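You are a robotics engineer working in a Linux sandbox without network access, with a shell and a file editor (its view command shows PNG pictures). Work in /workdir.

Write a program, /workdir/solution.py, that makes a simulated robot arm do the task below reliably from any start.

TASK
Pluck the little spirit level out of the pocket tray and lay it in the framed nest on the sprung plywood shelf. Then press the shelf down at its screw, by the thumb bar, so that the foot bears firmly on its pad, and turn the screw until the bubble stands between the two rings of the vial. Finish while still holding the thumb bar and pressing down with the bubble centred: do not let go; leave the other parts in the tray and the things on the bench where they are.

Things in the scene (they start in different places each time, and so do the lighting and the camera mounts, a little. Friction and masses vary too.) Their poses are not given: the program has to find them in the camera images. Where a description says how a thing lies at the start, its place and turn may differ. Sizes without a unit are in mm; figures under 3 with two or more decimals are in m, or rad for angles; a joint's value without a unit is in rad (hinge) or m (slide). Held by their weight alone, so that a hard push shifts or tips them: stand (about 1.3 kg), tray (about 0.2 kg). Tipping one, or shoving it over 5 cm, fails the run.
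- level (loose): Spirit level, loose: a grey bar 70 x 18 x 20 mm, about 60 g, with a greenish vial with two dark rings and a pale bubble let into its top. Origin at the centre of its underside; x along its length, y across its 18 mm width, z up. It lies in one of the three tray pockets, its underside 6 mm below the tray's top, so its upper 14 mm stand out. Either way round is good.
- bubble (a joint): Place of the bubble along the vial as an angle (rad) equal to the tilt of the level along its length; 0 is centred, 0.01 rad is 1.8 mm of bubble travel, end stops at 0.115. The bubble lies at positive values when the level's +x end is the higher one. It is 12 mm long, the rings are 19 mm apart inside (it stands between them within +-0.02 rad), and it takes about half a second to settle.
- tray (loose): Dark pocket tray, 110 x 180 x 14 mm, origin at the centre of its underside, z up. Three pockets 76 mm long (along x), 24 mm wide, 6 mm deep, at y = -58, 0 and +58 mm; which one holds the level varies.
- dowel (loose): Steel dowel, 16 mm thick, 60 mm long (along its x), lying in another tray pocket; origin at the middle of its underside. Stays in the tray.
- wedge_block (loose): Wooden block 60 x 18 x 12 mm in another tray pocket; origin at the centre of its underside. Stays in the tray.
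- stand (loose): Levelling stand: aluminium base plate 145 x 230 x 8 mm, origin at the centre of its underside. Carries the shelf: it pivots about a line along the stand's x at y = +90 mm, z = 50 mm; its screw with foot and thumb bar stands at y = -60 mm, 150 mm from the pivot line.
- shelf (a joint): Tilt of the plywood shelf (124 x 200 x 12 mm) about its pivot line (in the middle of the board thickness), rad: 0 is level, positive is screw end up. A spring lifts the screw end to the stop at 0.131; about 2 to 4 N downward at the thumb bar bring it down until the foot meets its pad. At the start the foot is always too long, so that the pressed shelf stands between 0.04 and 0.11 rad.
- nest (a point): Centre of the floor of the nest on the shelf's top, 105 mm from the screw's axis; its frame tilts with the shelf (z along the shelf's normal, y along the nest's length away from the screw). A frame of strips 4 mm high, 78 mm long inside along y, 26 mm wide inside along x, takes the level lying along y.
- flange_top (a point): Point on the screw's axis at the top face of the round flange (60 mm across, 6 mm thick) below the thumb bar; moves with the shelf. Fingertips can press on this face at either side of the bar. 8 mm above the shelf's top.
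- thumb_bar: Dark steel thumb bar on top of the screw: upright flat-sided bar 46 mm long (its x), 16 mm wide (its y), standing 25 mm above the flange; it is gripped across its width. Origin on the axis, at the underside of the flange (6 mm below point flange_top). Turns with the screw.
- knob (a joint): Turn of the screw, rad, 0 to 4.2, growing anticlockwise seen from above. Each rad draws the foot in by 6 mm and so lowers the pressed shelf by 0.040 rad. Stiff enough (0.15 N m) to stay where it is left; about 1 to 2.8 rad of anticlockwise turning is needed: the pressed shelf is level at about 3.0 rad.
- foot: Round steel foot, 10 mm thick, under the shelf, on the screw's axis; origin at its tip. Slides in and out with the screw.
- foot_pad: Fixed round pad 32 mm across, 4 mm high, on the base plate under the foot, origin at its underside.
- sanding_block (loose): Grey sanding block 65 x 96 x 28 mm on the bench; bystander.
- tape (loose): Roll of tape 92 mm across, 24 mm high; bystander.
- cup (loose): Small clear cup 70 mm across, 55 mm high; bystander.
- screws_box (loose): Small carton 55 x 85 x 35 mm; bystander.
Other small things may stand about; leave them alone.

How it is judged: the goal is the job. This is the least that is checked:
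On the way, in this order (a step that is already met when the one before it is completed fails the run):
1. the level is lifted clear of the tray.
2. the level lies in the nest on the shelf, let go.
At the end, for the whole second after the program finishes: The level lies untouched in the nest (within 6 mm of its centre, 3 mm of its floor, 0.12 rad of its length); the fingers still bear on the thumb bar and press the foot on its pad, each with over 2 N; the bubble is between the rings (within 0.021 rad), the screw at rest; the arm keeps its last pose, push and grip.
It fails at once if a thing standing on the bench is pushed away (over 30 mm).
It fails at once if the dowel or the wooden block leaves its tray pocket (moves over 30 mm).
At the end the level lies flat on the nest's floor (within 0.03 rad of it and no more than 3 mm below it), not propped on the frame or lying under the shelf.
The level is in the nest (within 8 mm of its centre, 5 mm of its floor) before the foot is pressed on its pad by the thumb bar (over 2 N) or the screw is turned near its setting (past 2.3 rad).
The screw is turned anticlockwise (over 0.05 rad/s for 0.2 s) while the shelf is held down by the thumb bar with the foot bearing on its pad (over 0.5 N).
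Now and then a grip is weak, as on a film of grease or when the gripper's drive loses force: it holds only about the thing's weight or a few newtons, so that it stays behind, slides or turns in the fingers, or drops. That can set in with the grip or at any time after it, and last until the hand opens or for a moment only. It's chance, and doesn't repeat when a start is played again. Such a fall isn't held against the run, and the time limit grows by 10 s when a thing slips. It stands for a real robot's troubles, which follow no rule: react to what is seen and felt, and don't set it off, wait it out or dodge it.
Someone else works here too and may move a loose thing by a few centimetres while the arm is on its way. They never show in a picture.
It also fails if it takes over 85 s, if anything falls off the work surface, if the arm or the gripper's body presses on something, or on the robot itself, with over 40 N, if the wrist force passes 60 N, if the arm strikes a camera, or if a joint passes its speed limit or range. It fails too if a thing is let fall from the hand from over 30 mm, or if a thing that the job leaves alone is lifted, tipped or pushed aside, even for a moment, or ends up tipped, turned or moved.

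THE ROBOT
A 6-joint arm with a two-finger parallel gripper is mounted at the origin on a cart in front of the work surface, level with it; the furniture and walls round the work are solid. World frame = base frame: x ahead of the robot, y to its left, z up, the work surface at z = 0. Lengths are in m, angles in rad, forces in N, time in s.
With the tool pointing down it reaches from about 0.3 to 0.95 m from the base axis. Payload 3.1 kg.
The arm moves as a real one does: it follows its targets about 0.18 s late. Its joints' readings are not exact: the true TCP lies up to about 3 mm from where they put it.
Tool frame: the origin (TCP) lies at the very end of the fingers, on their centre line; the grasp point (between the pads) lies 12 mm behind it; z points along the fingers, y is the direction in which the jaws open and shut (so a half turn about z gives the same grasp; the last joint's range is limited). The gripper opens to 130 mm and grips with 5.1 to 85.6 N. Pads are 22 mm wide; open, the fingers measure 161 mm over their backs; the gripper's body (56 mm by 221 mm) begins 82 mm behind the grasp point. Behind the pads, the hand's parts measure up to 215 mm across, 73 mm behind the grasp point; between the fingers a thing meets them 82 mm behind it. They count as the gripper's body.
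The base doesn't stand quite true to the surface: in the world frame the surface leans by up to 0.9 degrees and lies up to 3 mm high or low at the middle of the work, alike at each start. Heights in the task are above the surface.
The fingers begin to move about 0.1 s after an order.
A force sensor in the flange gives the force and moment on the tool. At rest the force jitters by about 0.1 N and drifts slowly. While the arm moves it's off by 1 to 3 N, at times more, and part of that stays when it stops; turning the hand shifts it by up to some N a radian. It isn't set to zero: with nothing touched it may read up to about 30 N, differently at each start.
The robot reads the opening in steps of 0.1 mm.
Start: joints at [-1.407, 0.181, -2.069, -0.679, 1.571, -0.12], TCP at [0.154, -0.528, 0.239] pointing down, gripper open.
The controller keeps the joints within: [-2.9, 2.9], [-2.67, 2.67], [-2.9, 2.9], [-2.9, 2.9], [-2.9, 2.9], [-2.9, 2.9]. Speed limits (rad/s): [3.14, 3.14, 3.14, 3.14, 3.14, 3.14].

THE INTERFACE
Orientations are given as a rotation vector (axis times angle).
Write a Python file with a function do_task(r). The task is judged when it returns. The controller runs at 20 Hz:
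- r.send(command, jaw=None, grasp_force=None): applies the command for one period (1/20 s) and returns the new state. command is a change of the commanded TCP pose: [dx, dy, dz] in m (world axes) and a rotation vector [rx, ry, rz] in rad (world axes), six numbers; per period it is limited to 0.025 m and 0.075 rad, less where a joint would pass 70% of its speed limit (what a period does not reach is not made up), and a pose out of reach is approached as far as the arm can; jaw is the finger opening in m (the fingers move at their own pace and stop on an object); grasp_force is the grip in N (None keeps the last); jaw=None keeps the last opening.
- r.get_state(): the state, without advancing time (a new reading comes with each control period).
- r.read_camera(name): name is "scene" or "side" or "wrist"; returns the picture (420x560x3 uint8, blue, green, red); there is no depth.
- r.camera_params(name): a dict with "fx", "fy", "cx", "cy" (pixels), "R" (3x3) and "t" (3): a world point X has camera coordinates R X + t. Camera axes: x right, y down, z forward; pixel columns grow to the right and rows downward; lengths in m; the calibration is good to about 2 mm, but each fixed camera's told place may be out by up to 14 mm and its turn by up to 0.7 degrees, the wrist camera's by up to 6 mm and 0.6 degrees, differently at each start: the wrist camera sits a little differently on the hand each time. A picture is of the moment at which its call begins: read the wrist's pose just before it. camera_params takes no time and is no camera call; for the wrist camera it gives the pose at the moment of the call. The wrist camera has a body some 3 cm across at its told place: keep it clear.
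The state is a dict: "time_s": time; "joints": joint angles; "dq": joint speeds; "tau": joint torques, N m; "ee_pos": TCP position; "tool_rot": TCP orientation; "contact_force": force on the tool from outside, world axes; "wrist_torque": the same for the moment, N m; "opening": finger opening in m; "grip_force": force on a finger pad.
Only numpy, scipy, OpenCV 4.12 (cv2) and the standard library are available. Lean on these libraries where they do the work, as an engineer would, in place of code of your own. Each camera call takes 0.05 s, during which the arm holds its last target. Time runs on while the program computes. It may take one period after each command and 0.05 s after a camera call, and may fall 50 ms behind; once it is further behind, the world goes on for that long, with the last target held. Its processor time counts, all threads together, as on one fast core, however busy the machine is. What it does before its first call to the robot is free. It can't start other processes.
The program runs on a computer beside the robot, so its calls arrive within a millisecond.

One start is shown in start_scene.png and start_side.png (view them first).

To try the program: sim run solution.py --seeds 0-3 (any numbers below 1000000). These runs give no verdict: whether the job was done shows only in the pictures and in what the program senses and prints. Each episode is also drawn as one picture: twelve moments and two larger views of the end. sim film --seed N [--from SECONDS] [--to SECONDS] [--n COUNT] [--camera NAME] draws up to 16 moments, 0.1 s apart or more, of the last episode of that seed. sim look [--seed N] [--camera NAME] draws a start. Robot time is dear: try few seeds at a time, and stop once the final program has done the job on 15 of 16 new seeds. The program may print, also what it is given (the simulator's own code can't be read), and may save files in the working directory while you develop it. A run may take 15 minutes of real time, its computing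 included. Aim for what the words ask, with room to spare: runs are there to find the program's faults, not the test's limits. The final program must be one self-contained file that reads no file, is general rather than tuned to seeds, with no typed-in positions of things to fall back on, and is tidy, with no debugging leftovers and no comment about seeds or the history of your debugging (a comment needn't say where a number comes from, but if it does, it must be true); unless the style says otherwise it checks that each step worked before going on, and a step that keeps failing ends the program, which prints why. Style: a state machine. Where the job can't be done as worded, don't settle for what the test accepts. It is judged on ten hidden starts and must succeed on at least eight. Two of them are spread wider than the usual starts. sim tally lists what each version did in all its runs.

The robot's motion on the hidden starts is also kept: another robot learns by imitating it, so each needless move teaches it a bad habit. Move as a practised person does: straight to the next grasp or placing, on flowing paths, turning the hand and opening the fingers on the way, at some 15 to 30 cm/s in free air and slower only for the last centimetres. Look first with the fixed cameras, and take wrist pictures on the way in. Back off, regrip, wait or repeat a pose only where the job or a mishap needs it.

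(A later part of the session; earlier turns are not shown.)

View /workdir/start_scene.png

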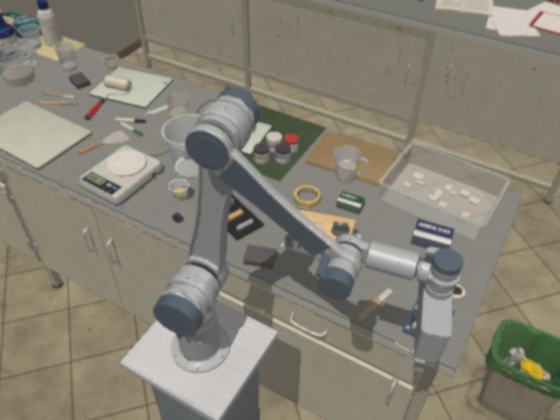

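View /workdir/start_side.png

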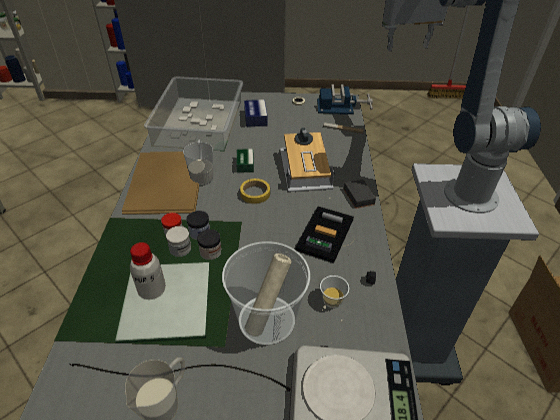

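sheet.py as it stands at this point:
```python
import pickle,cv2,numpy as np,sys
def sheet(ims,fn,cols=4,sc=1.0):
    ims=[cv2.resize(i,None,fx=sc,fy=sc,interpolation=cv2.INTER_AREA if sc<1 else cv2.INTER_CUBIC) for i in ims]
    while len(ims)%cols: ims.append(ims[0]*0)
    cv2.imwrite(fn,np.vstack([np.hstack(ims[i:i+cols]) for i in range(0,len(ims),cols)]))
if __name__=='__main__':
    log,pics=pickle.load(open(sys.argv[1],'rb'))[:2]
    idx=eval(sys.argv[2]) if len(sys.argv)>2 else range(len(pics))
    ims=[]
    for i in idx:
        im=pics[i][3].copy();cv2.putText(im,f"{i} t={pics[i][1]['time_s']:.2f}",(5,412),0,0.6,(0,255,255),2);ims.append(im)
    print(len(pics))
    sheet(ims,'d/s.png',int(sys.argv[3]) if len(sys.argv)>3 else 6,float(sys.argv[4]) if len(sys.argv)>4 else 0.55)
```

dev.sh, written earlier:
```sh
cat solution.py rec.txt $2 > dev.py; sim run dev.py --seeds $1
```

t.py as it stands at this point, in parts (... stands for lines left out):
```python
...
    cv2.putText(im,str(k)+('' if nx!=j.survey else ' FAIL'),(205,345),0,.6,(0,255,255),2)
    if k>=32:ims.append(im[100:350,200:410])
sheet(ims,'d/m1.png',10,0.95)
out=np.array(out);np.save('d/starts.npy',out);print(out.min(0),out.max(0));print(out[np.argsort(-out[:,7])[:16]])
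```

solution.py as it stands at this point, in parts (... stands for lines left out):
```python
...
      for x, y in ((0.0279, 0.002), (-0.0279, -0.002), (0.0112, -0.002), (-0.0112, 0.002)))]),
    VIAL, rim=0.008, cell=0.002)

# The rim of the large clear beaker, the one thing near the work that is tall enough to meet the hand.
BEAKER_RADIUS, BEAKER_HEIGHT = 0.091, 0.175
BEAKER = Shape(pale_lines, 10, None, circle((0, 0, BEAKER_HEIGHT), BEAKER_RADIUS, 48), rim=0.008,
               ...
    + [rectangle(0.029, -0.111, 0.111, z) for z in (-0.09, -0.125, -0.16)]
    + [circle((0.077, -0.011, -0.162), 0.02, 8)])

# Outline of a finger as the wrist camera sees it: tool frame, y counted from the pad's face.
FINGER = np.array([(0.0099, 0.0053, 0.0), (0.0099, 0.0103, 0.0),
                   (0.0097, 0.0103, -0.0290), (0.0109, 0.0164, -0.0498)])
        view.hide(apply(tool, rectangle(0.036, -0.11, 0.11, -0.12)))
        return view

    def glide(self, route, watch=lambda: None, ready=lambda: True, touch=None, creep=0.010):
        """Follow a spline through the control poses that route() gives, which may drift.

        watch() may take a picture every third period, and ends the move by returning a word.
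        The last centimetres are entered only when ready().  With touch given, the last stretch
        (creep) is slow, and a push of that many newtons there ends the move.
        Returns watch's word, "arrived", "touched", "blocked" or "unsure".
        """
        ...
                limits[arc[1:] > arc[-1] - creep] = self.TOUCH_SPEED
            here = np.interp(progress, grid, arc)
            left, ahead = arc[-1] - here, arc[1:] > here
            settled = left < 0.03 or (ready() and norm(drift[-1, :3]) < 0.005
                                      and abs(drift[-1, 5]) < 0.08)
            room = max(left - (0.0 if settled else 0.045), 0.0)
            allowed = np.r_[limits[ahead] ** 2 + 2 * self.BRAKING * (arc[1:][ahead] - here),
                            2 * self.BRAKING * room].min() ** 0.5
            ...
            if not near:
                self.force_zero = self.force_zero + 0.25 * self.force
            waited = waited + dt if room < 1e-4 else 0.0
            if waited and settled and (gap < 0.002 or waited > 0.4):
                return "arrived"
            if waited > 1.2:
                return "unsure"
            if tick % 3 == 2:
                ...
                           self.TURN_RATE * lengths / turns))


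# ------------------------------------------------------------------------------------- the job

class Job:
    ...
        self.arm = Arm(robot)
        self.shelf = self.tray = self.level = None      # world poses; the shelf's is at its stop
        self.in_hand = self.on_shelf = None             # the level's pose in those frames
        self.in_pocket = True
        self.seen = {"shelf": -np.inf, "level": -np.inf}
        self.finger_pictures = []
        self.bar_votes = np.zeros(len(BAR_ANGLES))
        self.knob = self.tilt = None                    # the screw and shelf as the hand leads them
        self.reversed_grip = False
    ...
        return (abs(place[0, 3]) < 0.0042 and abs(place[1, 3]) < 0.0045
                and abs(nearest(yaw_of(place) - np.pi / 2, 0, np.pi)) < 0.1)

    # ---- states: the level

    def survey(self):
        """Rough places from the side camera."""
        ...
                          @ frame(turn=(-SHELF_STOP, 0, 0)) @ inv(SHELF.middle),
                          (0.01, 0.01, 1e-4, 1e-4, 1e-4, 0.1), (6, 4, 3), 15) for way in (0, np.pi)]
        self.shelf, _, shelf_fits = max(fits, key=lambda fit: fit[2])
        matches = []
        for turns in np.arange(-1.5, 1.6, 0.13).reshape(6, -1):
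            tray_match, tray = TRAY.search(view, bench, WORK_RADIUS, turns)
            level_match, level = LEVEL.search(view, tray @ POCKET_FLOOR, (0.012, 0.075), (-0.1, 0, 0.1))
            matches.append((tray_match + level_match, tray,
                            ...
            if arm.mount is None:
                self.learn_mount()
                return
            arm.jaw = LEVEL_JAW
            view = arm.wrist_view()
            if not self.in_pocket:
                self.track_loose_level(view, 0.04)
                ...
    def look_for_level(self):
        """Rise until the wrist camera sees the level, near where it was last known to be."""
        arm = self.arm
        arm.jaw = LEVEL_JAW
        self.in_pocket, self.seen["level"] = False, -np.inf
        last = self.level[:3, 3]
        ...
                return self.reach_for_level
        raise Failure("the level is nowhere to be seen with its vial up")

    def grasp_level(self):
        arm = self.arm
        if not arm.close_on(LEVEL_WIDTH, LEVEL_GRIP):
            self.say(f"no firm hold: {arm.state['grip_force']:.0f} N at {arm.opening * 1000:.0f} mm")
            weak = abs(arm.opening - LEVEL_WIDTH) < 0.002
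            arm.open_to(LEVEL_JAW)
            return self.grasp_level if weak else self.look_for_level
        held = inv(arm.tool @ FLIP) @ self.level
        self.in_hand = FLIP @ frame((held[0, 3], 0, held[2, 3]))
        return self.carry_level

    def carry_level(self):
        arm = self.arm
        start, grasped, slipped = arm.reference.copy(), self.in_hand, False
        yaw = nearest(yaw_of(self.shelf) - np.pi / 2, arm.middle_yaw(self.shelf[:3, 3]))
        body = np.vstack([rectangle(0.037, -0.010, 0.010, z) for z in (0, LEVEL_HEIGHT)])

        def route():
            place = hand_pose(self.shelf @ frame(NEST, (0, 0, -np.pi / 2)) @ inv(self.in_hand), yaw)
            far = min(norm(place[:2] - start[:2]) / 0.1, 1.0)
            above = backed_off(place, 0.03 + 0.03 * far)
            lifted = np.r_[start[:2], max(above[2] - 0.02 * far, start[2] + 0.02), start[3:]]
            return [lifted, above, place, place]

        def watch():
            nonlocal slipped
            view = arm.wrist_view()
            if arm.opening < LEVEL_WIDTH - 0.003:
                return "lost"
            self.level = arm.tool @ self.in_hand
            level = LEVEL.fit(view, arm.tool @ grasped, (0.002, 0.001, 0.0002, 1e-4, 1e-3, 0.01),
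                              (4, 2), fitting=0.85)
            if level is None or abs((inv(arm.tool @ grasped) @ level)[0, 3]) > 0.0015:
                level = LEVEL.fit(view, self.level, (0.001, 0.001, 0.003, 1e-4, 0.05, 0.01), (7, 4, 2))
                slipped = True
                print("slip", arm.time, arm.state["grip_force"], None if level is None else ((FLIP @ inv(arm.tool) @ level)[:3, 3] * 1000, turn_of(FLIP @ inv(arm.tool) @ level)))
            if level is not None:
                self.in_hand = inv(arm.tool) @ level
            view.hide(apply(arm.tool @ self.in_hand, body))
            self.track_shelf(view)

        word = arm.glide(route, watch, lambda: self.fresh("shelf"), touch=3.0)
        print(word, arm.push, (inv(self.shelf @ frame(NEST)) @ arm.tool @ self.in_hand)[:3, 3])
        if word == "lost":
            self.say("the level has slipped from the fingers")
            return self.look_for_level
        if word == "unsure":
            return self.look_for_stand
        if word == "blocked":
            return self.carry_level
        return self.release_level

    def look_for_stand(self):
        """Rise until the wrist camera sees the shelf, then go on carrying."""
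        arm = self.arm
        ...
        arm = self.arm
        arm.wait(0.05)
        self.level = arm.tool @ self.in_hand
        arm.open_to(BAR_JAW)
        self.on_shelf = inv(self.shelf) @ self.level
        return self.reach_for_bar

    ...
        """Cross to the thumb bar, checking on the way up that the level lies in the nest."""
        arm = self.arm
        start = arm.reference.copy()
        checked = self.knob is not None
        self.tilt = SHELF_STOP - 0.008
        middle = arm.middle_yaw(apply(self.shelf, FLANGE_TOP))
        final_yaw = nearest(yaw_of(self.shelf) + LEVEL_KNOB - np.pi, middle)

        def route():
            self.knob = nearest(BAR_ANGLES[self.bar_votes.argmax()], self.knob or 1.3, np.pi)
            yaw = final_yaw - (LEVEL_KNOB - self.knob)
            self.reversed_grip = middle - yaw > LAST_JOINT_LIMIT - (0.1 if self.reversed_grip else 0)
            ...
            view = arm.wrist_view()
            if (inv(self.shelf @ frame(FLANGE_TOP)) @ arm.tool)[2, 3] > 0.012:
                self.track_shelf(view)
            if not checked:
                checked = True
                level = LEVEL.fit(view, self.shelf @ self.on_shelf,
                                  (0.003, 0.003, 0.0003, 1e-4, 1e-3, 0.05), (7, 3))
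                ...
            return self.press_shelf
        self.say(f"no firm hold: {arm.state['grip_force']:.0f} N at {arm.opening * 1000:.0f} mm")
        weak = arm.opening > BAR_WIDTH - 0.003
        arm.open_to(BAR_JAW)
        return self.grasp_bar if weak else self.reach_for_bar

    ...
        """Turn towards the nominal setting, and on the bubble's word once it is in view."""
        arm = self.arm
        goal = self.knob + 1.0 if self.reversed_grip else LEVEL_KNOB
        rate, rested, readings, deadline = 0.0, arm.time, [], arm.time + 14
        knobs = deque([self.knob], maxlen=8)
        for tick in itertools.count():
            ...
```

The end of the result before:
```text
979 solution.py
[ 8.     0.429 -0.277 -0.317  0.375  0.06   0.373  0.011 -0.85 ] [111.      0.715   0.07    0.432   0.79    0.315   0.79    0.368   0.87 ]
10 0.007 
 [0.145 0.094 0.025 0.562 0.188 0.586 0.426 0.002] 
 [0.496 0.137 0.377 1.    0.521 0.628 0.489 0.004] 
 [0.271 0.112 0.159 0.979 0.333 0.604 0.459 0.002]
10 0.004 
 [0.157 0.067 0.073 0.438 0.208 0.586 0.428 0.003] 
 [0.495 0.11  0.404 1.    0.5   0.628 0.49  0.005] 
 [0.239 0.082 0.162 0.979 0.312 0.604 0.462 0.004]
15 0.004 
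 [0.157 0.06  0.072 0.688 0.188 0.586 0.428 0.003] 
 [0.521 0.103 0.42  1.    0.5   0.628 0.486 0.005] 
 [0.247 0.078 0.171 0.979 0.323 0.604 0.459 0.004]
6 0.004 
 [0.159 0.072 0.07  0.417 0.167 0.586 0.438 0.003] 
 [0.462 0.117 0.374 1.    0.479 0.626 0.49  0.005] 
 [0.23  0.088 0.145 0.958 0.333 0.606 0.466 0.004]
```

```bash
cd /workdir; grep -n "^def \|^class \|    def " solution.py | awk -F'[ (]+' '{printf "%s %s %s| ",$1,$2,$3}'; python3 -c "
import numpy as np;np.set_printoptions(precision=3,suppress=True);o=np.load('d/starts.npy');print(o[o[:,4]>.62])"; sed -n 1,60p solution.py
```

```text
45:class Failure Exception):| 51:def frame xyz=| 64:def apply T,| 68:def turn_of T):| 72:def yaw_of T):| 76:def nearest angle,| 81:def hand_frame pose):| 86:def hand_pose T,| 94:def backed_off pose,| 101:def woodiness image):| 105:def greenness image):| 109:def brightness image):| 113:def darkness image):| 122:def pale_lines image):| 126:def sample channel,| 131:class View: | 134: def __init__| 142: def project| 146: def hide| 151: def shows| 154: def plan| 165:def edge a,| 176:def ring_of_edges corners,| 181:def rectangle half_x,| 186:def circle centre,| 191:def find_edges channel,| 207:def fit_edges view,| 219: def moved| 222: def misses| 238:class Shape: | 241: def __init__| 247: def drawn| 258: def search| 274: def fit| 320:def calibrate_wrist mean_picture,| 342:def bar_evidence view,| 354:def read_bubble view,| 379:class Arm: | 387: def __init__| 398: def time| 402: def opening| 406: def tool| 410: def pose| 414: def force| 418: def push| 422: def middle_yaw| 428: def step| 444: def wait| 452: def close_on| 459: def open_to| 465: def picture| 473: def wrist_view| 488: def glide| 540: def speed_limits| 553:class Job: | 556: def __init__| 567: def run| 579: def say| 584: def fresh| 587: def learn_mount| 597: def track_shelf| 609: def track_level_in_tray| 626: def support| 634: def track_loose_level| 655: def level_in_nest| 662: def survey| 687: def reach_for_level| 693: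 def route| 708: def watch| 730: def look_for_level| 742: def watch| 749: def grasp_level| 760: def carry_level| 766: def route| 773: def watch| 801: def look_for_stand| 807: def watch| 815: def release_level| 825: def shelf_at| 828: def bar_pose| 833: def felt_tilt| 837: def reach_for_bar| 846: def route| 853: def watch| 879: def grasp_bar| 888: def lead| 897: def bear_down| 900: def press_shelf| 913: def grip_is_weak| 916: def see_bubble| 923: def turn_screw| 961: def renew_grip| 967: def change_grip| 975:def do_task r):| [[110.      0.582   0.018   0.045   0.79    0.18    0.79    0.18    0.71 ]]
"""Lay the spirit level in the nest, then press the shelf down and level it by its screw.

The job is a state machine (class Job).  Things are found by matching a plan view of a picture
against their shape, and then measured by fitting their edges.  The side camera gives the first,
rough places; the wrist camera, calibrated on the fingertips, refines them while the arm moves.
"""
import itertools
from collections import Counter, deque

import cv2
import numpy as np
from scipy.interpolate import BSpline
from scipy.optimize import least_squares
from scipy.spatial.transform import Rotation

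cv2.setNumThreads(1)

PERIOD = 0.05
LAST_JOINT_LIMIT = 2.8          # rad, kept a little inside the controller's
WORK_CENTRE, WORK_RADIUS = (0.52, 0.0), (0.27, 0.52)    # the part of the bench that is searched

# The shelf's frame has its origin on the pivot line and y pointing away from the screw.
PIVOT_HEIGHT = 0.050
SHELF_STOP = 0.131
SCREW_ARM = 0.150
NEST = (0.0, -0.045, 0.006)
FLANGE_TOP = (0.0, -SCREW_ARM, 0.014)
BAR_HEIGHT, BAR_WIDTH = 0.025, 0.016
TILT_PER_TURN = 0.040
LEVEL_KNOB = 3.0                # turn of the screw at which the pressed shelf is about level
TRAY_HEIGHT, POCKET_DEPTH = 0.014, 0.006
LEVEL_WIDTH, LEVEL_HEIGHT = 0.018, 0.020
RING_PLACE = 0.0102             # from the middle of the vial to the middle of a ring
BUBBLE_TRAVEL = 0.18            # m per rad

GRIP_HEIGHT = 0.0095            # fingertips above the level's underside
LEVEL_JAW, RELEASE_JAW, BAR_JAW = 0.044, 0.032, 0.029
LEVEL_GRIP, BAR_GRIP = 25.0, 35.0
PRESS_FORCE = 14.0
BUBBLE_TOLERANCE = 0.007
TIME_LIMIT = 80.0
MAX_VISITS = 6                  # a step begun more often than this keeps failing


class Failure(Exception):
    """A step of the job cannot be done."""


# ------------------------------------------------------------------------------------ geometry

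def frame(xyz=(0, 0, 0), turn=(0, 0, 0)):
    """Homogeneous transform from a translation and a rotation vector."""
    T = np.eye(4)
    T[:3, :3] = cv2.Rodrigues(np.array(turn, float))[0]
    T[:3, 3] = xyz
    return T


FLIP = frame(turn=(np.pi, 0, 0))    # between an upright frame and the tool pointing down on it
inv = np.linalg.inv
```

```bash
cd /workdir; python3 - <<'E'
s=open('solution.py').read()
def rep(a,b):
    global s
    assert s.count(a)==1,(s.count(a),a)
    s=s.replace(a,b)
def between(a,b,new):
    global s
    i=s.index(a);j=s.index(b,i);s=s[:i]+new+s[j:]
between("# The rim of the large","# Outline of a finger",'''# The rim of the large clear beaker: the one thing near the work that is tall enough to meet the hand.
BEAKER_RADIUS, BEAKER_HEIGHT = 0.090, 0.175
BEAKER = Shape(pale_lines, 15, None, circle((0, 0, BEAKER_HEIGHT), BEAKER_RADIUS, 48), rim=0.005,
               cell=0.002, holes=[circle((0, 0, BEAKER_HEIGHT), BEAKER_RADIUS - 0.004, 48)])

''')
rep("LEVEL_WIDTH, LEVEL_HEIGHT = 0.018, 0.020","LEVEL_LENGTH, LEVEL_WIDTH, LEVEL_HEIGHT = 0.070, 0.018, 0.020")
between("GRIP_HEIGHT =","LEVEL_GRIP,","BAR_JAW = 0.029\n")
rep("BUBBLE_TOLERANCE = 0.007","BUBBLE_TOLERANCE = 0.009")
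rep("# ------------------------------------------------------------------------------------- the job",'''class Grip:
    """A way to hold the level: across its width or its ends, leaning about the jaws' axis."""

    def __init__(self, by_ends, lean):
        self.turn = -np.pi / 2 if by_ends else 0.0
        self.width = LEVEL_LENGTH if by_ends else LEVEL_WIDTH
        self.jaw = self.width + (0.018 if by_ends else 0.026)
        self.tool = (frame((0, 0, 0.0095 + 0.009 * abs(np.sin(lean))), (0, 0, self.turn))
                     @ frame(turn=(0, lean, 0)) @ FLIP)         # in the level's frame
        slices = [rectangle(x, side * self.jaw / 2, side * (self.jaw / 2 + thick), z)
                  for side in (-1, 1) for x, thick, z in
                  ((0.011, 0.011, 0), (0.011, 0.011, -0.03), (0.012, 0.02, -0.06))]
        slices += [rectangle(x, -0.111, 0.111, z) for x, z in
                   ((0.021, -0.085), (0.029, -0.095), (0.033, -0.125), (0.033, -0.16))]
        slices += [rectangle(0.017, -0.028, 0.006, -0.16) + (0.077, 0, 0)]      # the camera
        self.hull = np.vstack([np.linspace(a, b, 12) for corners in slices
                               for a, b in zip(corners, np.roll(corners, 1, axis=0))])


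GRIPS = [Grip(False, 0.0), Grip(False, -0.3), Grip(True, 0.0), Grip(True, 0.3), Grip(True, 0.5),
         Grip(False, 0.3), Grip(True, -0.3)]        # in order of preference


# ------------------------------------------------------------------------------------- the job''')
rep("        self.in_pocket = True\n","        self.beaker = None\n        self.in_pocket, self.level_spotted = True, False\n        self.grip = GRIPS[0]\n")
rep("touch=None, creep=0.010):","touch=None, creep=0.010,\n              hover=0.045):")
rep("The last centimetres are entered only when ready().  With touch given, the last stretch\n        (creep) is slow,","The last stretch (hover) is entered only when ready().  With touch given, the very end\n        (creep) is slow,")
rep("settled = left < 0.03 or (ready() and norm(drift[-1, :3]) < 0.005\n                                      and abs(drift[-1, 5]) < 0.08)\n            room = max(left - (0.0 if settled else 0.045), 0.0)",
"""if left < hover - 0.005:        # committed, unless the goal runs away
                settled = left < 0.03 or norm(drift[-1, :3]) < 0.008
            else:
                settled = ready() and norm(drift[-1, :3]) < 0.008 and abs(drift[-1, 5]) < 0.1
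            room = max(left - (0.0 if settled else hover), 0.0)""")
rep("if waited > 1.2:","if waited > 1.2 and not (ready() and waited < 3.0):")
rep("gap < 0.002 or waited","gap < 0.0015 or waited")
rep('''    # ---- states: the level
''','''    def spot_level(self, view):
        """Rough poses of the tray and the level from a fixed camera, and how well they match."""
        matches = []
        for turns in np.arange(-1.5, 1.6, 0.13).reshape(6, -1):
            tray_match, tray = TRAY.search(view, frame((*WORK_CENTRE, 0)), WORK_RADIUS, turns)
            level_match, level = LEVEL.search(view, tray @ POCKET_FLOOR, (0.012, 0.075), (-0.1, 0, 0.1))
            matches.append((tray_match + level_match, level_match > 0.2, tray, level))
        match, spotted, tray, level = max(matches, key=lambda match: match[0])
        print("spot", match, spotted, tray[:3, 3], level[:3, 3], yaw_of(level))
        if match > self.tray_match or (spotted and not self.level_spotted):
            self.tray_match, self.level_spotted, self.tray = match, spotted, tray
            self.level = level if spotted else tray @ POCKET_FLOOR

    # ---- choosing a grip

    def level_grasp(self, grip):
        """The hand's pose for a grip, with the level taken the way round that suits the wrist."""
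        middle = self.arm.middle_yaw(self.level[:3, 3])
        yaw = yaw_of(self.level)
        self.level_yaw = nearest(yaw, self.level_yaw, np.pi)
        if abs(self.level_yaw + grip.turn - middle) > LAST_JOINT_LIMIT - 0.2:
            self.level_yaw = nearest(yaw, middle - grip.turn, np.pi)
        self.level = self.level @ frame(turn=(0, 0, np.pi * round((self.level_yaw - yaw) / np.pi)))
        return hand_pose(self.level @ grip.tool, self.level_yaw + grip.turn)

    def beaker_gap(self, points):
        low = points[points[:, 2] < BEAKER_HEIGHT + 0.015]
        if self.beaker is None:
            return np.inf
        return norm(low[:, :2] - self.beaker, axis=1).min(initial=np.inf) - BEAKER_RADIUS

    def spare_room(self, grip):
        """How far a grip keeps the hand from the beaker and the stand, beyond their margins."""
        points = apply(self.level @ grip.tool, grip.hull)
        x, y, z = apply(inv(self.shelf), points).T
        board = np.max([abs(x) - 0.073, y - 0.025, -0.205 - y, z - BOARD[0, 2]], axis=0)
        knob = np.maximum(np.hypot(x, y + SCREW_ARM) - 0.03, z - FLANGE_TOP[2] - BAR_HEIGHT)
        return min(self.beaker_gap(points) - 0.028, board.min() - 0.004, knob.min() - 0.004)

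    def choose_grip(self, slack=0.0):
        """Keep the present grip while it has room; otherwise take the first that has."""
        if self.spare_room(self.grip) < -slack:
            self.grip = max(GRIPS, key=lambda grip: min(self.spare_room(grip), 0.0))
            print("grip", self.arm.time, GRIPS.index(self.grip), self.spare_room(self.grip), self.beaker)

    # ---- states: the level
''')
rep("self.beaker = None\n        self.in_pocket","self.beaker = self.level_yaw = None\n        self.tray_match = 0.0\n        self.in_pocket")
between("        matches = []\n        for turns in np.arange(-1.5, 1.6, 0.13).reshape(6, -1):\n            tray_match, tray = TRAY.search(view, bench","    def look_for_level",'''        self.spot_level(view)
        if shelf_fits < 0.5 or self.tray is None:
            self.say("the stand or the tray is not to be seen")
            return self.survey
        beaker_match, beaker = BEAKER.search(view, bench, WORK_RADIUS, (0,))
        self.beaker = beaker[:2, 3] if beaker_match > 0.125 else None
        return self.reach_for_level

    def reach_for_level(self):
        arm = self.arm
        start = arm.reference.copy()
        first = arm.mount is None
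        self.level_yaw = arm.middle_yaw(self.level[:3, 3]) - 0.2 if first else start[5] - self.grip.turn
        self.level_grasp(self.grip)
        self.choose_grip()
        second_look = first and not self.level_spotted

        def route():
            grasp = self.level_grasp(self.grip)
            if not first:
                above = backed_off(grasp, np.clip(start[2] - grasp[2], 0.03, 0.12))
                return [above, grasp, grasp]
            above = backed_off(grasp, 0.17)
            swing = 0.45 * start + 0.55 * above     # the arm swings about its base
            swing[:2] *= 0.47 * (norm(start[:2]) + norm(above[:2])) / norm(swing[:2])
            swing[2], swing[3:] = start[2], 0.25 * start[3:] + 0.75 * grasp[3:]
            return [swing, above, grasp, grasp]

        def watch():
            nonlocal second_look
            if arm.mount is None:
                self.learn_mount()
                return
            if second_look:         # by now the arm has swung out of the scene camera's way
                second_look = False
                self.spot_level(View(*arm.picture("scene")))
            elif self.in_pocket:
                view = arm.wrist_view()
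                if view.shows(apply(self.shelf, FLANGE)).all():
                    self.track_shelf(view)
                self.track_level_in_tray(view)
            else:
                self.track_loose_level(arm.wrist_view(), 0.04)
            if arm.pose[2] > self.level[2, 3] + 0.09:
                self.level_grasp(self.grip)
                self.choose_grip(slack=0.012)
            arm.jaw = self.grip.jaw

        word = arm.glide(route, watch, lambda: self.fresh("level"), touch=4,
                         hover=0.095 if first else 0.045)
        miss = inv(self.level @ self.grip.tool) @ arm.tool
        print(word, arm.mount[:3, 3], self.level[:3, 3], miss[:3, 3])
        if word == "touched":
            arm.step(backed_off(arm.pose, 0.001))
        if word in ("arrived", "touched") and norm(miss[:3, 3]) < 0.006:
            return self.grasp_level
        self.say(f"did not get to the level ({word})")
        return self.look_for_level

''')
rep("        arm.jaw = LEVEL_JAW\n        self.in_pocket,","        arm.jaw = self.grip.jaw\n        self.in_pocket,")
between("    def grasp_level","    def look_for_stand",'''    def grasp_level(self):
        arm = self.arm
        if not arm.close_on(self.grip.width, LEVEL_GRIP):
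            self.say(f"no firm hold: {arm.state['grip_force']:.0f} N at {arm.opening * 1000:.0f} mm")
            weak = abs(arm.opening - self.grip.width) < 0.002
            arm.open_to(self.grip.jaw)
            return self.grasp_level if weak else self.look_for_level
        self.in_hand = inv(self.grip.tool)      # the pads centre the level and square it up
        self.in_hand[[0, 2], 3] = (inv(arm.tool) @ self.level)[[0, 2], 3]
        return self.carry_level

    def carry_level(self):
        arm = self.arm
        start, grasped = arm.reference.copy(), self.in_hand
        yaw = nearest(yaw_of(self.shelf) - np.pi / 2 - self.grip.turn, arm.middle_yaw(self.shelf[:3, 3]))
        body = np.vstack([rectangle(0.037, -0.010, 0.010, z) for z in (0, LEVEL_HEIGHT)])
        extra_lift = 0.06 * (self.beaker_gap(apply(arm.tool, self.grip.hull)) < 0.06)
        way = -np.pi / 2 if self.grip.turn == 0 else np.pi / 2

        def route():
            nest = self.shelf @ frame(NEST, (0, 0, way))
            place, above = (hand_pose(nest @ frame((0, 0, z)) @ inv(self.in_hand), yaw)
                            for z in (0.0, 0.06))
            lifted = np.r_[start[:2], max(above[2] - 0.02 + extra_lift, start[2] + 0.03), start[3:]]
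            return [lifted, above, place, place]

        def watch():
            view = arm.wrist_view()
            if arm.opening < self.grip.width - 0.003:
                return "lost"
            self.level = arm.tool @ self.in_hand
            level = LEVEL.fit(view, arm.tool @ grasped, (0.002, 0.002, 0.0002, 1e-4, 1e-3, 0.01),
                              (4, 2), fitting=0.8)
            if level is None or norm((inv(arm.tool @ grasped) @ level)[:2, 3]) > 0.0015:
                level = LEVEL.fit(view, self.level, (0.001, 0.001, 0.003, 1e-4, 0.05, 0.01), (7, 4, 2))
                print("slip", arm.time, arm.state["grip_force"], None if level is None else ((inv(arm.tool @ grasped) @ level)[:3, 3] * 1000, turn_of(inv(arm.tool @ grasped) @ level)))
            if level is not None:
                self.in_hand = inv(arm.tool) @ level
            view.hide(apply(arm.tool @ self.in_hand, body))
            self.track_shelf(view)

        word = arm.glide(route, watch, lambda: self.fresh("shelf"), touch=3.0)
        print(word, arm.push, (inv(self.shelf @ frame(NEST)) @ arm.tool @ self.in_hand)[:3, 3], (inv(grasped) @ self.in_hand)[:3, 3])
        if word == "lost":
            self.say("the level has slipped from the fingers")
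            return self.look_for_level
        if word == "unsure":
            return self.look_for_stand
        if word == "blocked":
            return self.carry_level
        return self.release_level

''')
rep("        arm.open_to(BAR_JAW)\n        self.on_shelf","        arm.open_to(self.grip.width + BAR_JAW - LEVEL_WIDTH)\n        self.on_shelf")
rep("self.knob = nearest(BAR_ANGLES[self.bar_votes.argmax()], self.knob or 1.3, np.pi)","self.knob = nearest(BAR_ANGLES[self.bar_votes.argmax()], knob_near, np.pi)")
rep("        checked = self.knob is not None\n","        checked = self.knob is not None\n        knob_near = self.knob if checked else FIRST_KNOB\n")
rep("self.bar_votes = np.zeros(len(BAR_ANGLES))","self.bar_votes = 0.01 * np.cos(2 * (BAR_ANGLES - FIRST_KNOB))")
rep("LEVEL_KNOB = 3.0  ","FIRST_KNOB = 1.2                # middle of the range in which the screw starts\nLEVEL_KNOB = 3.0  ")
rep('''            if not checked:
                checked = True''','''            if (inv(self.shelf @ frame(NEST)) @ arm.tool)[2, 3] > LEVEL_HEIGHT + 0.008:
                arm.jaw = BAR_JAW
            if not checked:
                checked = True''')
between("        rate, rested, readings","    def renew_grip",'''        rate, moved, setting, deadline = 0.0, arm.time, None, arm.time + 14
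        knobs = deque([self.knob], maxlen=6)        # the bubble shows the oldest of these
        for tick in itertools.count():
            wanted = np.clip(4.0 * (goal - self.knob), -0.25, 0.85) if arm.push > 6 else 0.0
            rate += np.clip(wanted - rate, -0.3, 0.15)
            self.bear_down(rate * PERIOD)
            knobs.append(self.knob)
            if self.grip_is_weak():
                return self.renew_grip
            if arm.state["joints"][5] < -LAST_JOINT_LIMIT + 0.15 or (
                    self.reversed_grip and goal - self.knob < 0.05):
                return self.change_grip
            if arm.time > deadline:
                raise Failure("the bubble does not come to rest between the rings")
            if abs(rate) > 0.04 or abs(arm.push - PRESS_FORCE) > 5:
                moved = arm.time
            if tick % 3 or self.reversed_grip or self.knob < LEVEL_KNOB - 0.5:
                continue
            bubble, still = self.see_bubble(), arm.time - moved > 0.4
            print(f"{arm.time:.2f} k={self.knob:.2f} {self.felt_tilt():.4f}", arm.force.round(1), bubble)
            if bubble is not None:
                setting = knobs[0] + bubble / TILT_PER_TURN
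            elif setting is None:
                if still and self.felt_tilt() < -0.018:
                    raise Failure("the shelf feels level, but the bubble cannot be seen")
                goal += 0.12 * still        # the gripper's body still hides the vial
                continue
            error = (setting - self.knob) * TILT_PER_TURN
            if still and abs(error) < BUBBLE_TOLERANCE:
                self.say(f"done: bubble {'reckoned' if bubble is None else 'seen'} at "
                         f"{error:+.3f} rad, pressing with {arm.push:.0f} N")
                return None
            if still:
                goal = setting
            elif rate > 0.2:                # do not turn back before the bubble has settled
                goal = max(setting, self.knob + 0.2 * rate)

''')
open('solution.py','w').write(s)
E
bash dev.sh 27; bash dev.sh 110
```

```text
seed 27: ran (17.7 s, 0.05 s of it while the program computed)
  peaks (forces smoothed over 0.04 s; joint_speed as a share of its limit): {'wrist_N': 15.34, 'joint_speed': 0.44}; upsets: ['stand was moved 32 mm at 2.3 s']
  printed:
     0.00 s  survey
    spot 0.6165825426578522 False [0.515 0.29  0.   ] [0.5281 0.3468 0.008 ] -0.33000000000000096
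     0.00 s  reach_for_level
    grip 0.0 2 0.05764566748672087 [0.598 0.482]
    spot 0.7105430066585541 True [0.53  0.285 0.   ] [0.5583 0.343  0.008 ] -0.33000000000000096
    arrived [ 0.0759 -0.0145 -0.1803] [0.5504 0.3333 0.0088] [-0.0004  0.0003 -0.0007]
     4.95 s  grasp_level
     5.20 s  carry_level
    arrived -0.004857702476702182 [-0.0003  0.0009 -0.0001] [ 0.0002  0.     -0.    ]
     8.30 s  release_level
     8.50 s  reach_for_bar
    [ 0.0002 -0.0443  0.0053] 1.5714706155628357
    arrived 1.5533430342749535 1.0191181973831798 0.09965604855370994 [0.5984 0.0191 0.0471]
    11.00 s  grasp_bar
    11.20 s  press_shelf
    0.057866278629001865 0.04585542455921168 [-3.1365  4.3035 10.5494]
    13.10 s  turn_screw
    14.35 k=2.52 0.0134 [-2.9  5.4 14.1] None
    14.55 k=2.64 0.0074 [-3.6  5.8 13.9] None
    14.75 k=2.77 0.0019 [-4.1  6.8 15. ] None
    14.95 k=2.88 -0.0035 [-4.7  7.  13.7] None
    15.15 k=2.94 -0.0075 [-4.8  7.2 13.9] None
    15.35 k=2.97 -0.0100 [-4.2  7.5 13.4] -0.0008333333333333332
    15.55 k=2.98 -0.0114 [-4.1  7.4 13.3] -0.0024999999999999996
    15.75 k=2.99 -0.0120 [-3.8  7.2 13.8] -0.004999999999999999
    15.95 k=3.00 -0.0124 [-3.9  7.5 13.3] -0.005833333333333332
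    16.15 k=3.00 -0.0125 [-3.9  7.3 13.4] -0.006666666666666666
    16.35 k=3.00 -0.0126 [-3.9  7.2 13.3] -0.006666666666666666
    16.35 s  done: bubble seen at -0.007 rad, pressing with 13 N
    saved 3
seed 27 drawn, picture: /workdir/pics/film_7_27.png
1 run
seed 110: ran (19.78 s, 0.08 s of it while the program computed)
  peaks (forces smoothed over 0.04 s; joint_speed as a share of its limit): {'wrist_N': 16.82, 'joint_speed': 0.4}
  printed:
     0.00 s  survey
    spot 0.3259367533028126 False [0.79 0.15 0.  ] [0.7705 0.1543 0.008 ] 0.6099999999999982
     0.00 s  reach_for_level
    spot 0.5518772155046463 True [0.6   0.275 0.   ] [0.6225 0.3357 0.008 ] -0.20000000000000107
    grip 2.0 4 -0.007016520532193624 [0.614 0.46 ]
    arrived [ 0.0796 -0.011  -0.1748] [0.609  0.34   0.0079] [ 0.0013 -0.0006 -0.0006]
     7.10 s  grasp_level
     7.35 s  carry_level
    slip 7.5 24.99908834695816 (array([ 0.2128,  0.313 , -0.2899]), array([-0.    , -0.0053, -0.0008]))
    slip 7.7 24.999648928642273 (array([ 0.1853,  0.6871, -0.5439]), array([ 0.    , -0.0046, -0.002 ]))
    slip 7.9 24.998587667942047 (array([ 0.3563,  0.912 , -0.6553]), array([-0.    , -0.0076, -0.002 ]))
    slip 8.1 24.996656477451324 None
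    slip 8.3 24.994920194149017 (array([ 0.3614,  1.4697, -0.8779]), array([-0.    , -0.0088, -0.0027]))
    slip 8.5 24.994227290153503 (array([ 0.2877,  1.5566, -0.9953]), array([-0.    , -0.0102, -0.0023]))
    slip 8.7 24.993974268436432 None
    slip 8.9 24.993788301944733 None
    slip 9.1 24.993588030338287 None
    slip 9.3 24.993554055690765 (array([ 0.2034,  1.5223, -1.0918]), array([-0.    , -0.0112, -0.0014]))
    slip 9.5 24.993981420993805 None
    slip 9.7 24.99589741230011 None
    slip 9.9 24.998899698257446 None
    slip 10.1 24.999379813671112 (array([ 0.1728,  1.5399, -1.1553]), array([-0.    , -0.0086, -0.0005]))
    slip 10.3 24.99972939491272 None
    arrived -0.36657099556185596 [-0.     -0.0007  0.0006] [ 0.0002  0.0015 -0.0012]
    10.45 s  release_level
    10.65 s  reach_for_bar
    [ 0.0029 -0.0457  0.0049] 1.56659570130733
    arrived 1.413716694115407 0.4142432792234316 1.8661478311758353 [0.5642 0.0475 0.047 ]
    13.40 s  grasp_bar
    13.60 s  press_shelf
    0.06345133223538373 0.05859617868155825 [-6.3806  3.4825 10.8425]
    15.15 s  turn_screw
    16.55 k=2.50 0.0228 [-3.4  5.3 14.2] None
    16.75 k=2.63 0.0167 [-3.5  6.6 15.6] None
    16.95 k=2.76 0.0112 [-3.3  7.6 14.5] None
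    17.15 k=2.87 0.0067 [-3.   8.1 14.6] None
    17.35 k=2.93 0.0022 [-3.2  7.5 14.4] 0.0016666666666666663
    17.55 k=2.97 -0.0003 [-3.   8.8 14.8] -0.0008333333333333332
    17.75 k=2.98 -0.0016 [-3.4  9.  15.1] -0.003333333333333334
    17.95 k=2.99 -0.0023 [-3.4  8.9 14.6] -0.003333333333333334
    18.15 k=3.00 -0.0027 [-3.   8.6 14.2] -0.004166666666666667
    18.35 k=3.00 -0.0029 [-3.3  8.7 14.3] -0.005833333333333334
    18.35 s  done: bubble seen at -0.006 rad, pressing with 14 N
    saved 4
seed 110 drawn, picture: /workdir/pics/film_8_110.png
1 run
```

View /workdir/pics/film_8_110.png

```bash
cd /workdir; python3 sheet.py d/e4.pkl "list(range(12,40,2))+[42,46,50,52,54,58,62,66,-7,-1]" 6 0.56; cat > tr.py <<'E'
import pickle,numpy as np,sys
from solution import *
np.set_printoptions(precision=4,suppress=True,linewidth=200)
log,pics,_=pickle.load(open(f'd/e{sys.argv[1]}.pkl','rb'));a,b,k=map(float,sys.argv[2:5]);k=int(k)
for (s,c,j),(s0,_,_) in list(zip(log[k:],log))[::k]:
  if a<s['time_s']<b: print(round(s['time_s'],2),hand_pose(frame(s['ee_pos'],s['tool_rot']),s['joints'][0]-s['joints'][5]),int(1000*np.linalg.norm(s['ee_pos']-s0['ee_pos'])/(s['time_s']-s0['time_s'])),s['contact_force'].round(1),round(s['opening'],4),round(s['grip_force'],1))
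E
python3 tr.py 4 0 14 3
```

View /workdir/d/s.png

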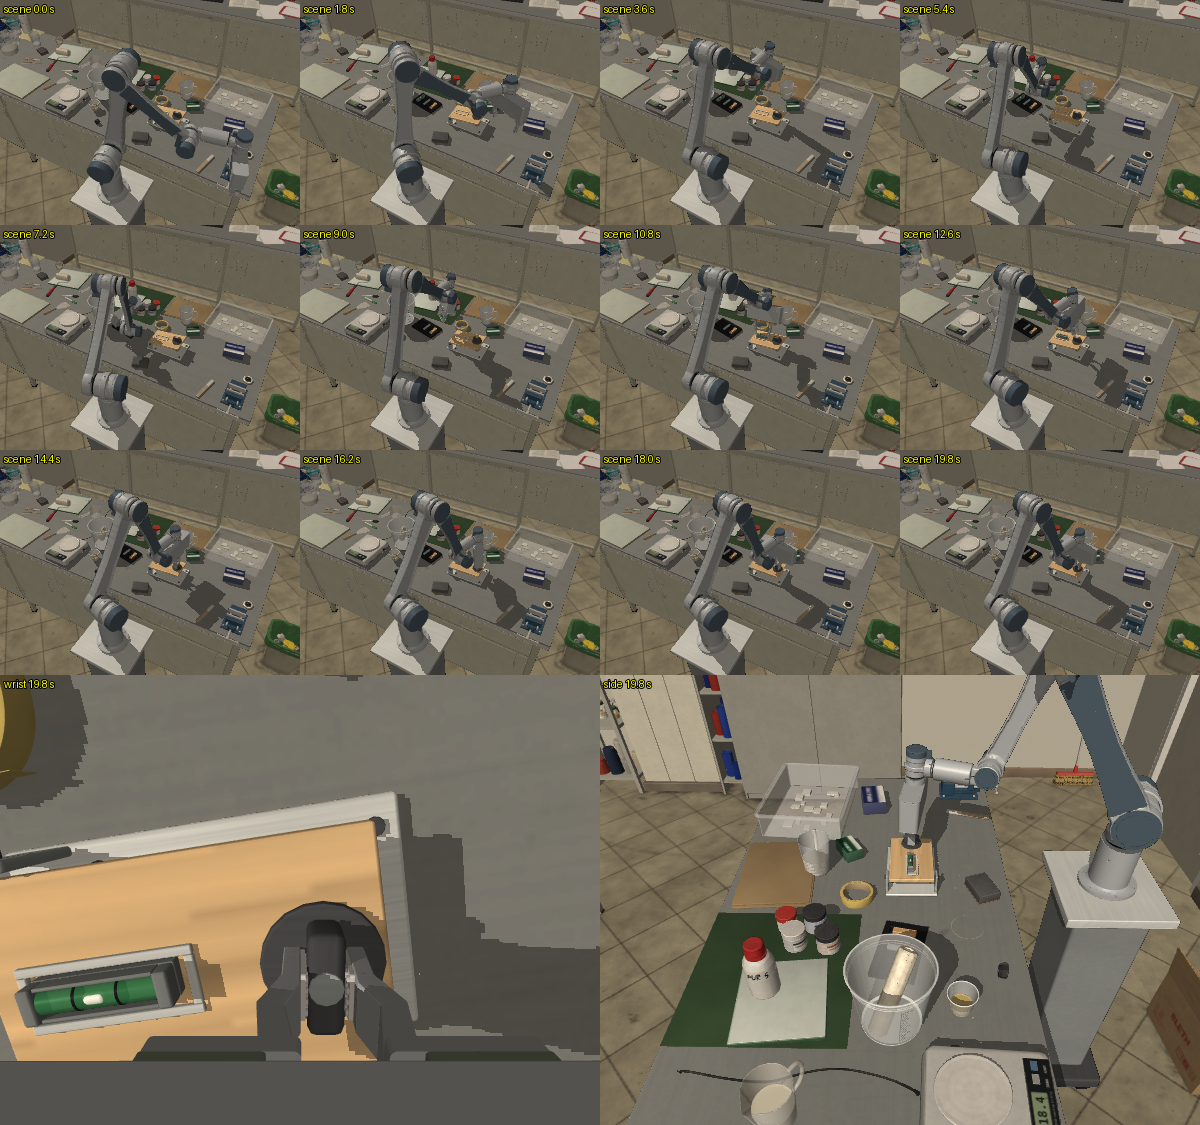

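```text
74
0.3 [ 0.1602 -0.5241  0.2379  0.0018  0.0009 -1.2664] 32 [-8.  -3.3 -1.9] 0.1304 0.0
0.5 [ 0.1856 -0.5049  0.2382  0.0008  0.0002 -1.1851] 159 [-8.4 -2.4 -3.3] 0.1304 0.0
0.7 [ 0.2204 -0.4784  0.2379  0.0007 -0.0006 -1.0711] 218 [-8.1 -1.9 -2. ] 0.1304 0.0
0.9 [ 0.2582 -0.4492  0.2373  0.0009 -0.0013 -0.9478] 238 [-7.9 -2.  -2.3] 0.1304 0.0
1.1 [ 0.2951 -0.4199  0.2366  0.0016 -0.0024 -0.826 ] 235 [-7.5 -0.6 -2.3] 0.1304 0.0
1.3 [ 0.3322 -0.39    0.2362  0.0024 -0.0043 -0.7049] 237 [-8.2  0.  -2.3] 0.1304 0.0
1.5 [ 0.3671 -0.3583  0.2346  0.0037 -0.0019 -0.5844] 236 [-7.2  1.1 -1.8] 0.1304 0.0
1.7 [ 0.4029 -0.3285  0.2337  0.0035 -0.0016 -0.4663] 233 [-8.4  1.9 -2.1] 0.1304 0.0
1.9 [ 0.4399 -0.2974  0.233   0.0046 -0.0045 -0.3484] 241 [-7.4  2.6 -1.5] 0.1304 0.0
2.1 [ 0.4756 -0.2674  0.2324  0.002  -0.0055 -0.2342] 233 [-6.9  2.9 -1.8] 0.1304 0.0
2.3 [ 0.5099 -0.2325  0.2308  0.0131 -0.0083 -0.1601] 244 [-8.2  2.5 -1.7] 0.0983 0.0
2.5 [ 0.541  -0.1981  0.2288  0.0255 -0.0093 -0.1293] 232 [-7.5  2.3 -2. ] 0.0881 0.0
2.7 [ 0.5716 -0.1593  0.2263  0.0448 -0.0127 -0.1158] 247 [-8.   1.8 -2.1] 0.088 0.0
2.9 [ 0.6001 -0.1195  0.2232  0.0666 -0.0168 -0.122 ] 244 [-6.5  2.7 -2.8] 0.088 0.0
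3.1 [ 0.6259 -0.076   0.2191  0.0908 -0.0204 -0.1442] 253 [-6.4  2.1 -1.5] 0.088 0.0
3.3 [ 0.6467 -0.03    0.2132  0.1172 -0.0218 -0.1873] 254 [-7.1  1.7 -1.7] 0.088 0.0
3.5 [ 0.6625  0.0205  0.206   0.1434 -0.0273 -0.2491] 267 [-7.5  1.6 -2.1] 0.088 0.0
3.7 [ 0.6737  0.0722  0.1956  0.1706 -0.0334 -0.3255] 269 [-7.7  2.1 -3.1] 0.088 0.0
3.9 [ 0.682   0.1237  0.1804  0.1992 -0.0398 -0.4124] 272 [-7.9  0.4 -2.3] 0.088 0.0
4.1 [ 0.6871  0.1734  0.158   0.229  -0.0461 -0.5096] 273 [-7.9  3.  -3.9] 0.088 0.0
4.3 [ 0.6879  0.2103  0.1334  0.2574 -0.0554 -0.6202] 221 [-6.9  0.4 -2.9] 0.088 0.0
4.5 [ 0.681   0.2302  0.1153  0.2832 -0.06   -0.743 ] 138 [-8.2  0.1 -3. ] 0.088 0.0
4.7 [ 0.6718  0.2399  0.1107  0.3084 -0.0664 -0.8688] 70 [-7.6 -0.4 -3.2] 0.088 0.0
4.9 [ 0.6615  0.2471  0.1078  0.3329 -0.0698 -0.9952] 64 [-7.4 -1.  -3.1] 0.088 0.0
5.1 [ 0.6512  0.2541  0.106   0.3577 -0.0741 -1.1215] 62 [-7.8 -2.3 -3.8] 0.088 0.0
5.3 [ 0.6411  0.2612  0.1056  0.3829 -0.0801 -1.2474] 61 [-9.1 -2.4 -3.9] 0.088 0.0
5.5 [ 0.6312  0.2683  0.1055  0.4082 -0.0865 -1.3731] 61 [-8.7 -3.  -3.8] 0.088 0.0
5.7 [ 0.6215  0.2757  0.1066  0.4342 -0.0944 -1.4985] 61 [-9.3 -3.  -3.8] 0.088 0.0
5.9 [ 0.6117  0.2831  0.1067  0.4598 -0.1017 -1.624 ] 61 [-10.6  -3.8  -4.3] 0.088 0.0
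6.1 [ 0.6043  0.2914  0.1024  0.4804 -0.1073 -1.7246] 59 [-11.5  -3.4  -4.5] 0.088 0.0
6.3 [ 0.6024  0.3047  0.0784  0.4884 -0.1063 -1.7731] 137 [-11.6  -3.9  -5.5] 0.088 0.0
6.5 [ 0.6037  0.3232  0.0486  0.4926 -0.1034 -1.785 ] 175 [-10.5  -3.1  -5.7] 0.088 0.0
6.7 [ 0.6062  0.333   0.0314  0.493  -0.1053 -1.7892] 99 [-10.8  -3.6  -5.1] 0.088 0.0
6.9 [ 0.6084  0.337   0.0236  0.4923 -0.1075 -1.792 ] 45 [-10.9  -3.7  -4.4] 0.088 0.0
7.1 [ 0.6092  0.3384  0.0216  0.4917 -0.1076 -1.7909] 13 [-11.2  -3.6  -4.5] 0.088 0.0
7.25 [ 0.6094  0.3388  0.0214  0.4915 -0.1078 -1.7902] 3 [-10.7  -3.9  -4.4] 0.0815 0.0
7.4 [ 0.6095  0.339   0.0214  0.4914 -0.1078 -1.79  ] 0 [-11.   -4.3  -4. ] 0.0696 25.0
7.6 [ 0.6102  0.3391  0.03    0.4904 -0.1072 -1.7873] 43 [-10.4  -3.7  -4.6] 0.0696 25.0
7.8 [ 0.6094  0.3358  0.0633  0.4821 -0.0986 -1.758 ] 167 [-10.3  -3.4  -4. ] 0.0696 25.0
8.0 [ 0.606   0.3189  0.1025  0.4499 -0.0668 -1.6676] 214 [-10.2  -3.1  -2.8] 0.0696 25.0
8.2 [ 0.6023  0.2907  0.1311  0.3983 -0.0179 -1.5187] 201 [-8.6 -2.8 -3.1] 0.0696 25.0
8.4 [ 0.5977  0.2575  0.146   0.3378  0.041  -1.3443] 183 [-9.7 -2.  -4. ] 0.0696 25.0
8.6 [ 0.5929  0.2231  0.1518  0.2747  0.1032 -1.1608] 176 [-8.2 -2.1 -3.9] 0.0696 25.0
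8.8 [ 0.588   0.1888  0.1517  0.2111  0.1664 -0.9747] 172 [-8.  -1.5 -4.6] 0.0696 25.0
9.0 [ 0.5835  0.154   0.1487  0.148   0.2286 -0.7902] 176 [-7.8 -0.5 -4.7] 0.0696 25.0
9.2 [ 0.5793  0.1196  0.1454  0.0847  0.2888 -0.6048] 174 [-7.4  0.8 -4.7] 0.0696 25.0
9.4 [ 0.5756  0.0849  0.1404  0.0214  0.3507 -0.4205] 176 [-6.8  0.7 -4.4] 0.0696 25.0
9.6 [ 0.5717  0.0514  0.1322 -0.0374  0.4106 -0.2389] 173 [-8.   2.6 -5.2] 0.0696 25.0
9.8 [ 0.5681  0.0222  0.119  -0.0868  0.4581 -0.0934] 161 [-8.   3.9 -6.2] 0.0696 25.0
10.0 [ 0.5681  0.0077  0.1001 -0.1078  0.475  -0.0412] 119 [-8.2  2.7 -6.2] 0.0696 25.0
10.2 [ 0.5669  0.0042  0.0839 -0.1144  0.4804 -0.0319] 82 [-8.5  3.1 -5.3] 0.0696 25.0
10.4 [ 0.5665  0.0046  0.0765 -0.1161  0.4806 -0.0286] 37 [-8.6  3.7 -5.6] 0.0696 25.0
10.55 [ 0.5665  0.0036  0.0749 -0.116   0.4804 -0.0299] 12 [-8.4  3.5 -5.1] 0.0696 25.0
10.7 [ 0.5667  0.003   0.0747 -0.1161  0.48   -0.0306] 4 [-8.4  3.4 -4.6] 0.079 0.0
10.9 [ 0.5688  0.0029  0.08   -0.1161  0.4814 -0.0472] 28 [-8.5  3.3 -5.2] 0.0809 0.0
11.1 [ 0.577  -0.001   0.0997 -0.1165  0.4485 -0.1639] 108 [-8.2  3.  -4.4] 0.0811 0.0
11.3 [ 0.5818 -0.0099  0.1146 -0.1171  0.3956 -0.3478] 89 [-8.   2.9 -4.1] 0.0486 0.0
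11.5 [ 0.5816 -0.0202  0.1228 -0.1173  0.3431 -0.5452] 65 [-7.7  1.3 -4.1] 0.0294 0.0
11.7 [ 0.5797 -0.0311  0.1278 -0.117   0.2905 -0.7437] 60 [-7.9 -0.2 -3.7] 0.029 0.0
11.9 [ 0.577  -0.0424  0.1311 -0.1175  0.2377 -0.9415] 60 [-8.  -1.  -3.4] 0.029 0.0
12.1 [ 0.5741 -0.0539  0.1333 -0.1186  0.1842 -1.1357] 60 [-8.5 -2.8 -2.7] 0.029 0.0
12.3 [ 0.5711 -0.0653  0.1342 -0.1185  0.1302 -1.3291] 58 [-9.  -3.3 -2.3] 0.029 0.0
12.5 [ 0.5682 -0.0772  0.1331 -0.118   0.0745 -1.4956] 61 [-9.5 -3.4 -2.3] 0.029 0.0
12.7 [ 0.5661 -0.0896  0.1275 -0.1177  0.0175 -1.6568] 68 [-10.7  -3.6  -1.8] 0.029 0.0
12.9 [ 0.5646 -0.0977  0.1066 -0.1167 -0.0064 -1.7253] 112 [-11.1  -3.5  -2.2] 0.029 0.0
13.1 [ 0.5641 -0.1001  0.0899 -0.1161 -0.0108 -1.7328] 84 [-10.4  -4.3  -1.8] 0.029 0.0
13.3 [ 0.5637 -0.0991  0.0809 -0.1151 -0.0109 -1.7276] 45 [-10.9  -3.7  -2. ] 0.029 0.0
13.45 [ 0.5636 -0.0995  0.0788 -0.116  -0.0112 -1.7266] 14 [-11.7  -4.3   0.8] 0.029 1.0
13.6 [ 0.5636 -0.0993  0.0781 -0.1152 -0.0117 -1.7192] 4 [-12.   -3.8   0.7] 0.0174 31.8
13.75 [ 0.5635 -0.0995  0.0775 -0.1125 -0.0113 -1.7216] 4 [-9.9 -4.2  1.1] 0.0174 31.9
13.9 [ 0.5634 -0.0998  0.0758 -0.1022 -0.0113 -1.7243] 11 [-8.7 -3.8  0.9] 0.0174 31.7
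```

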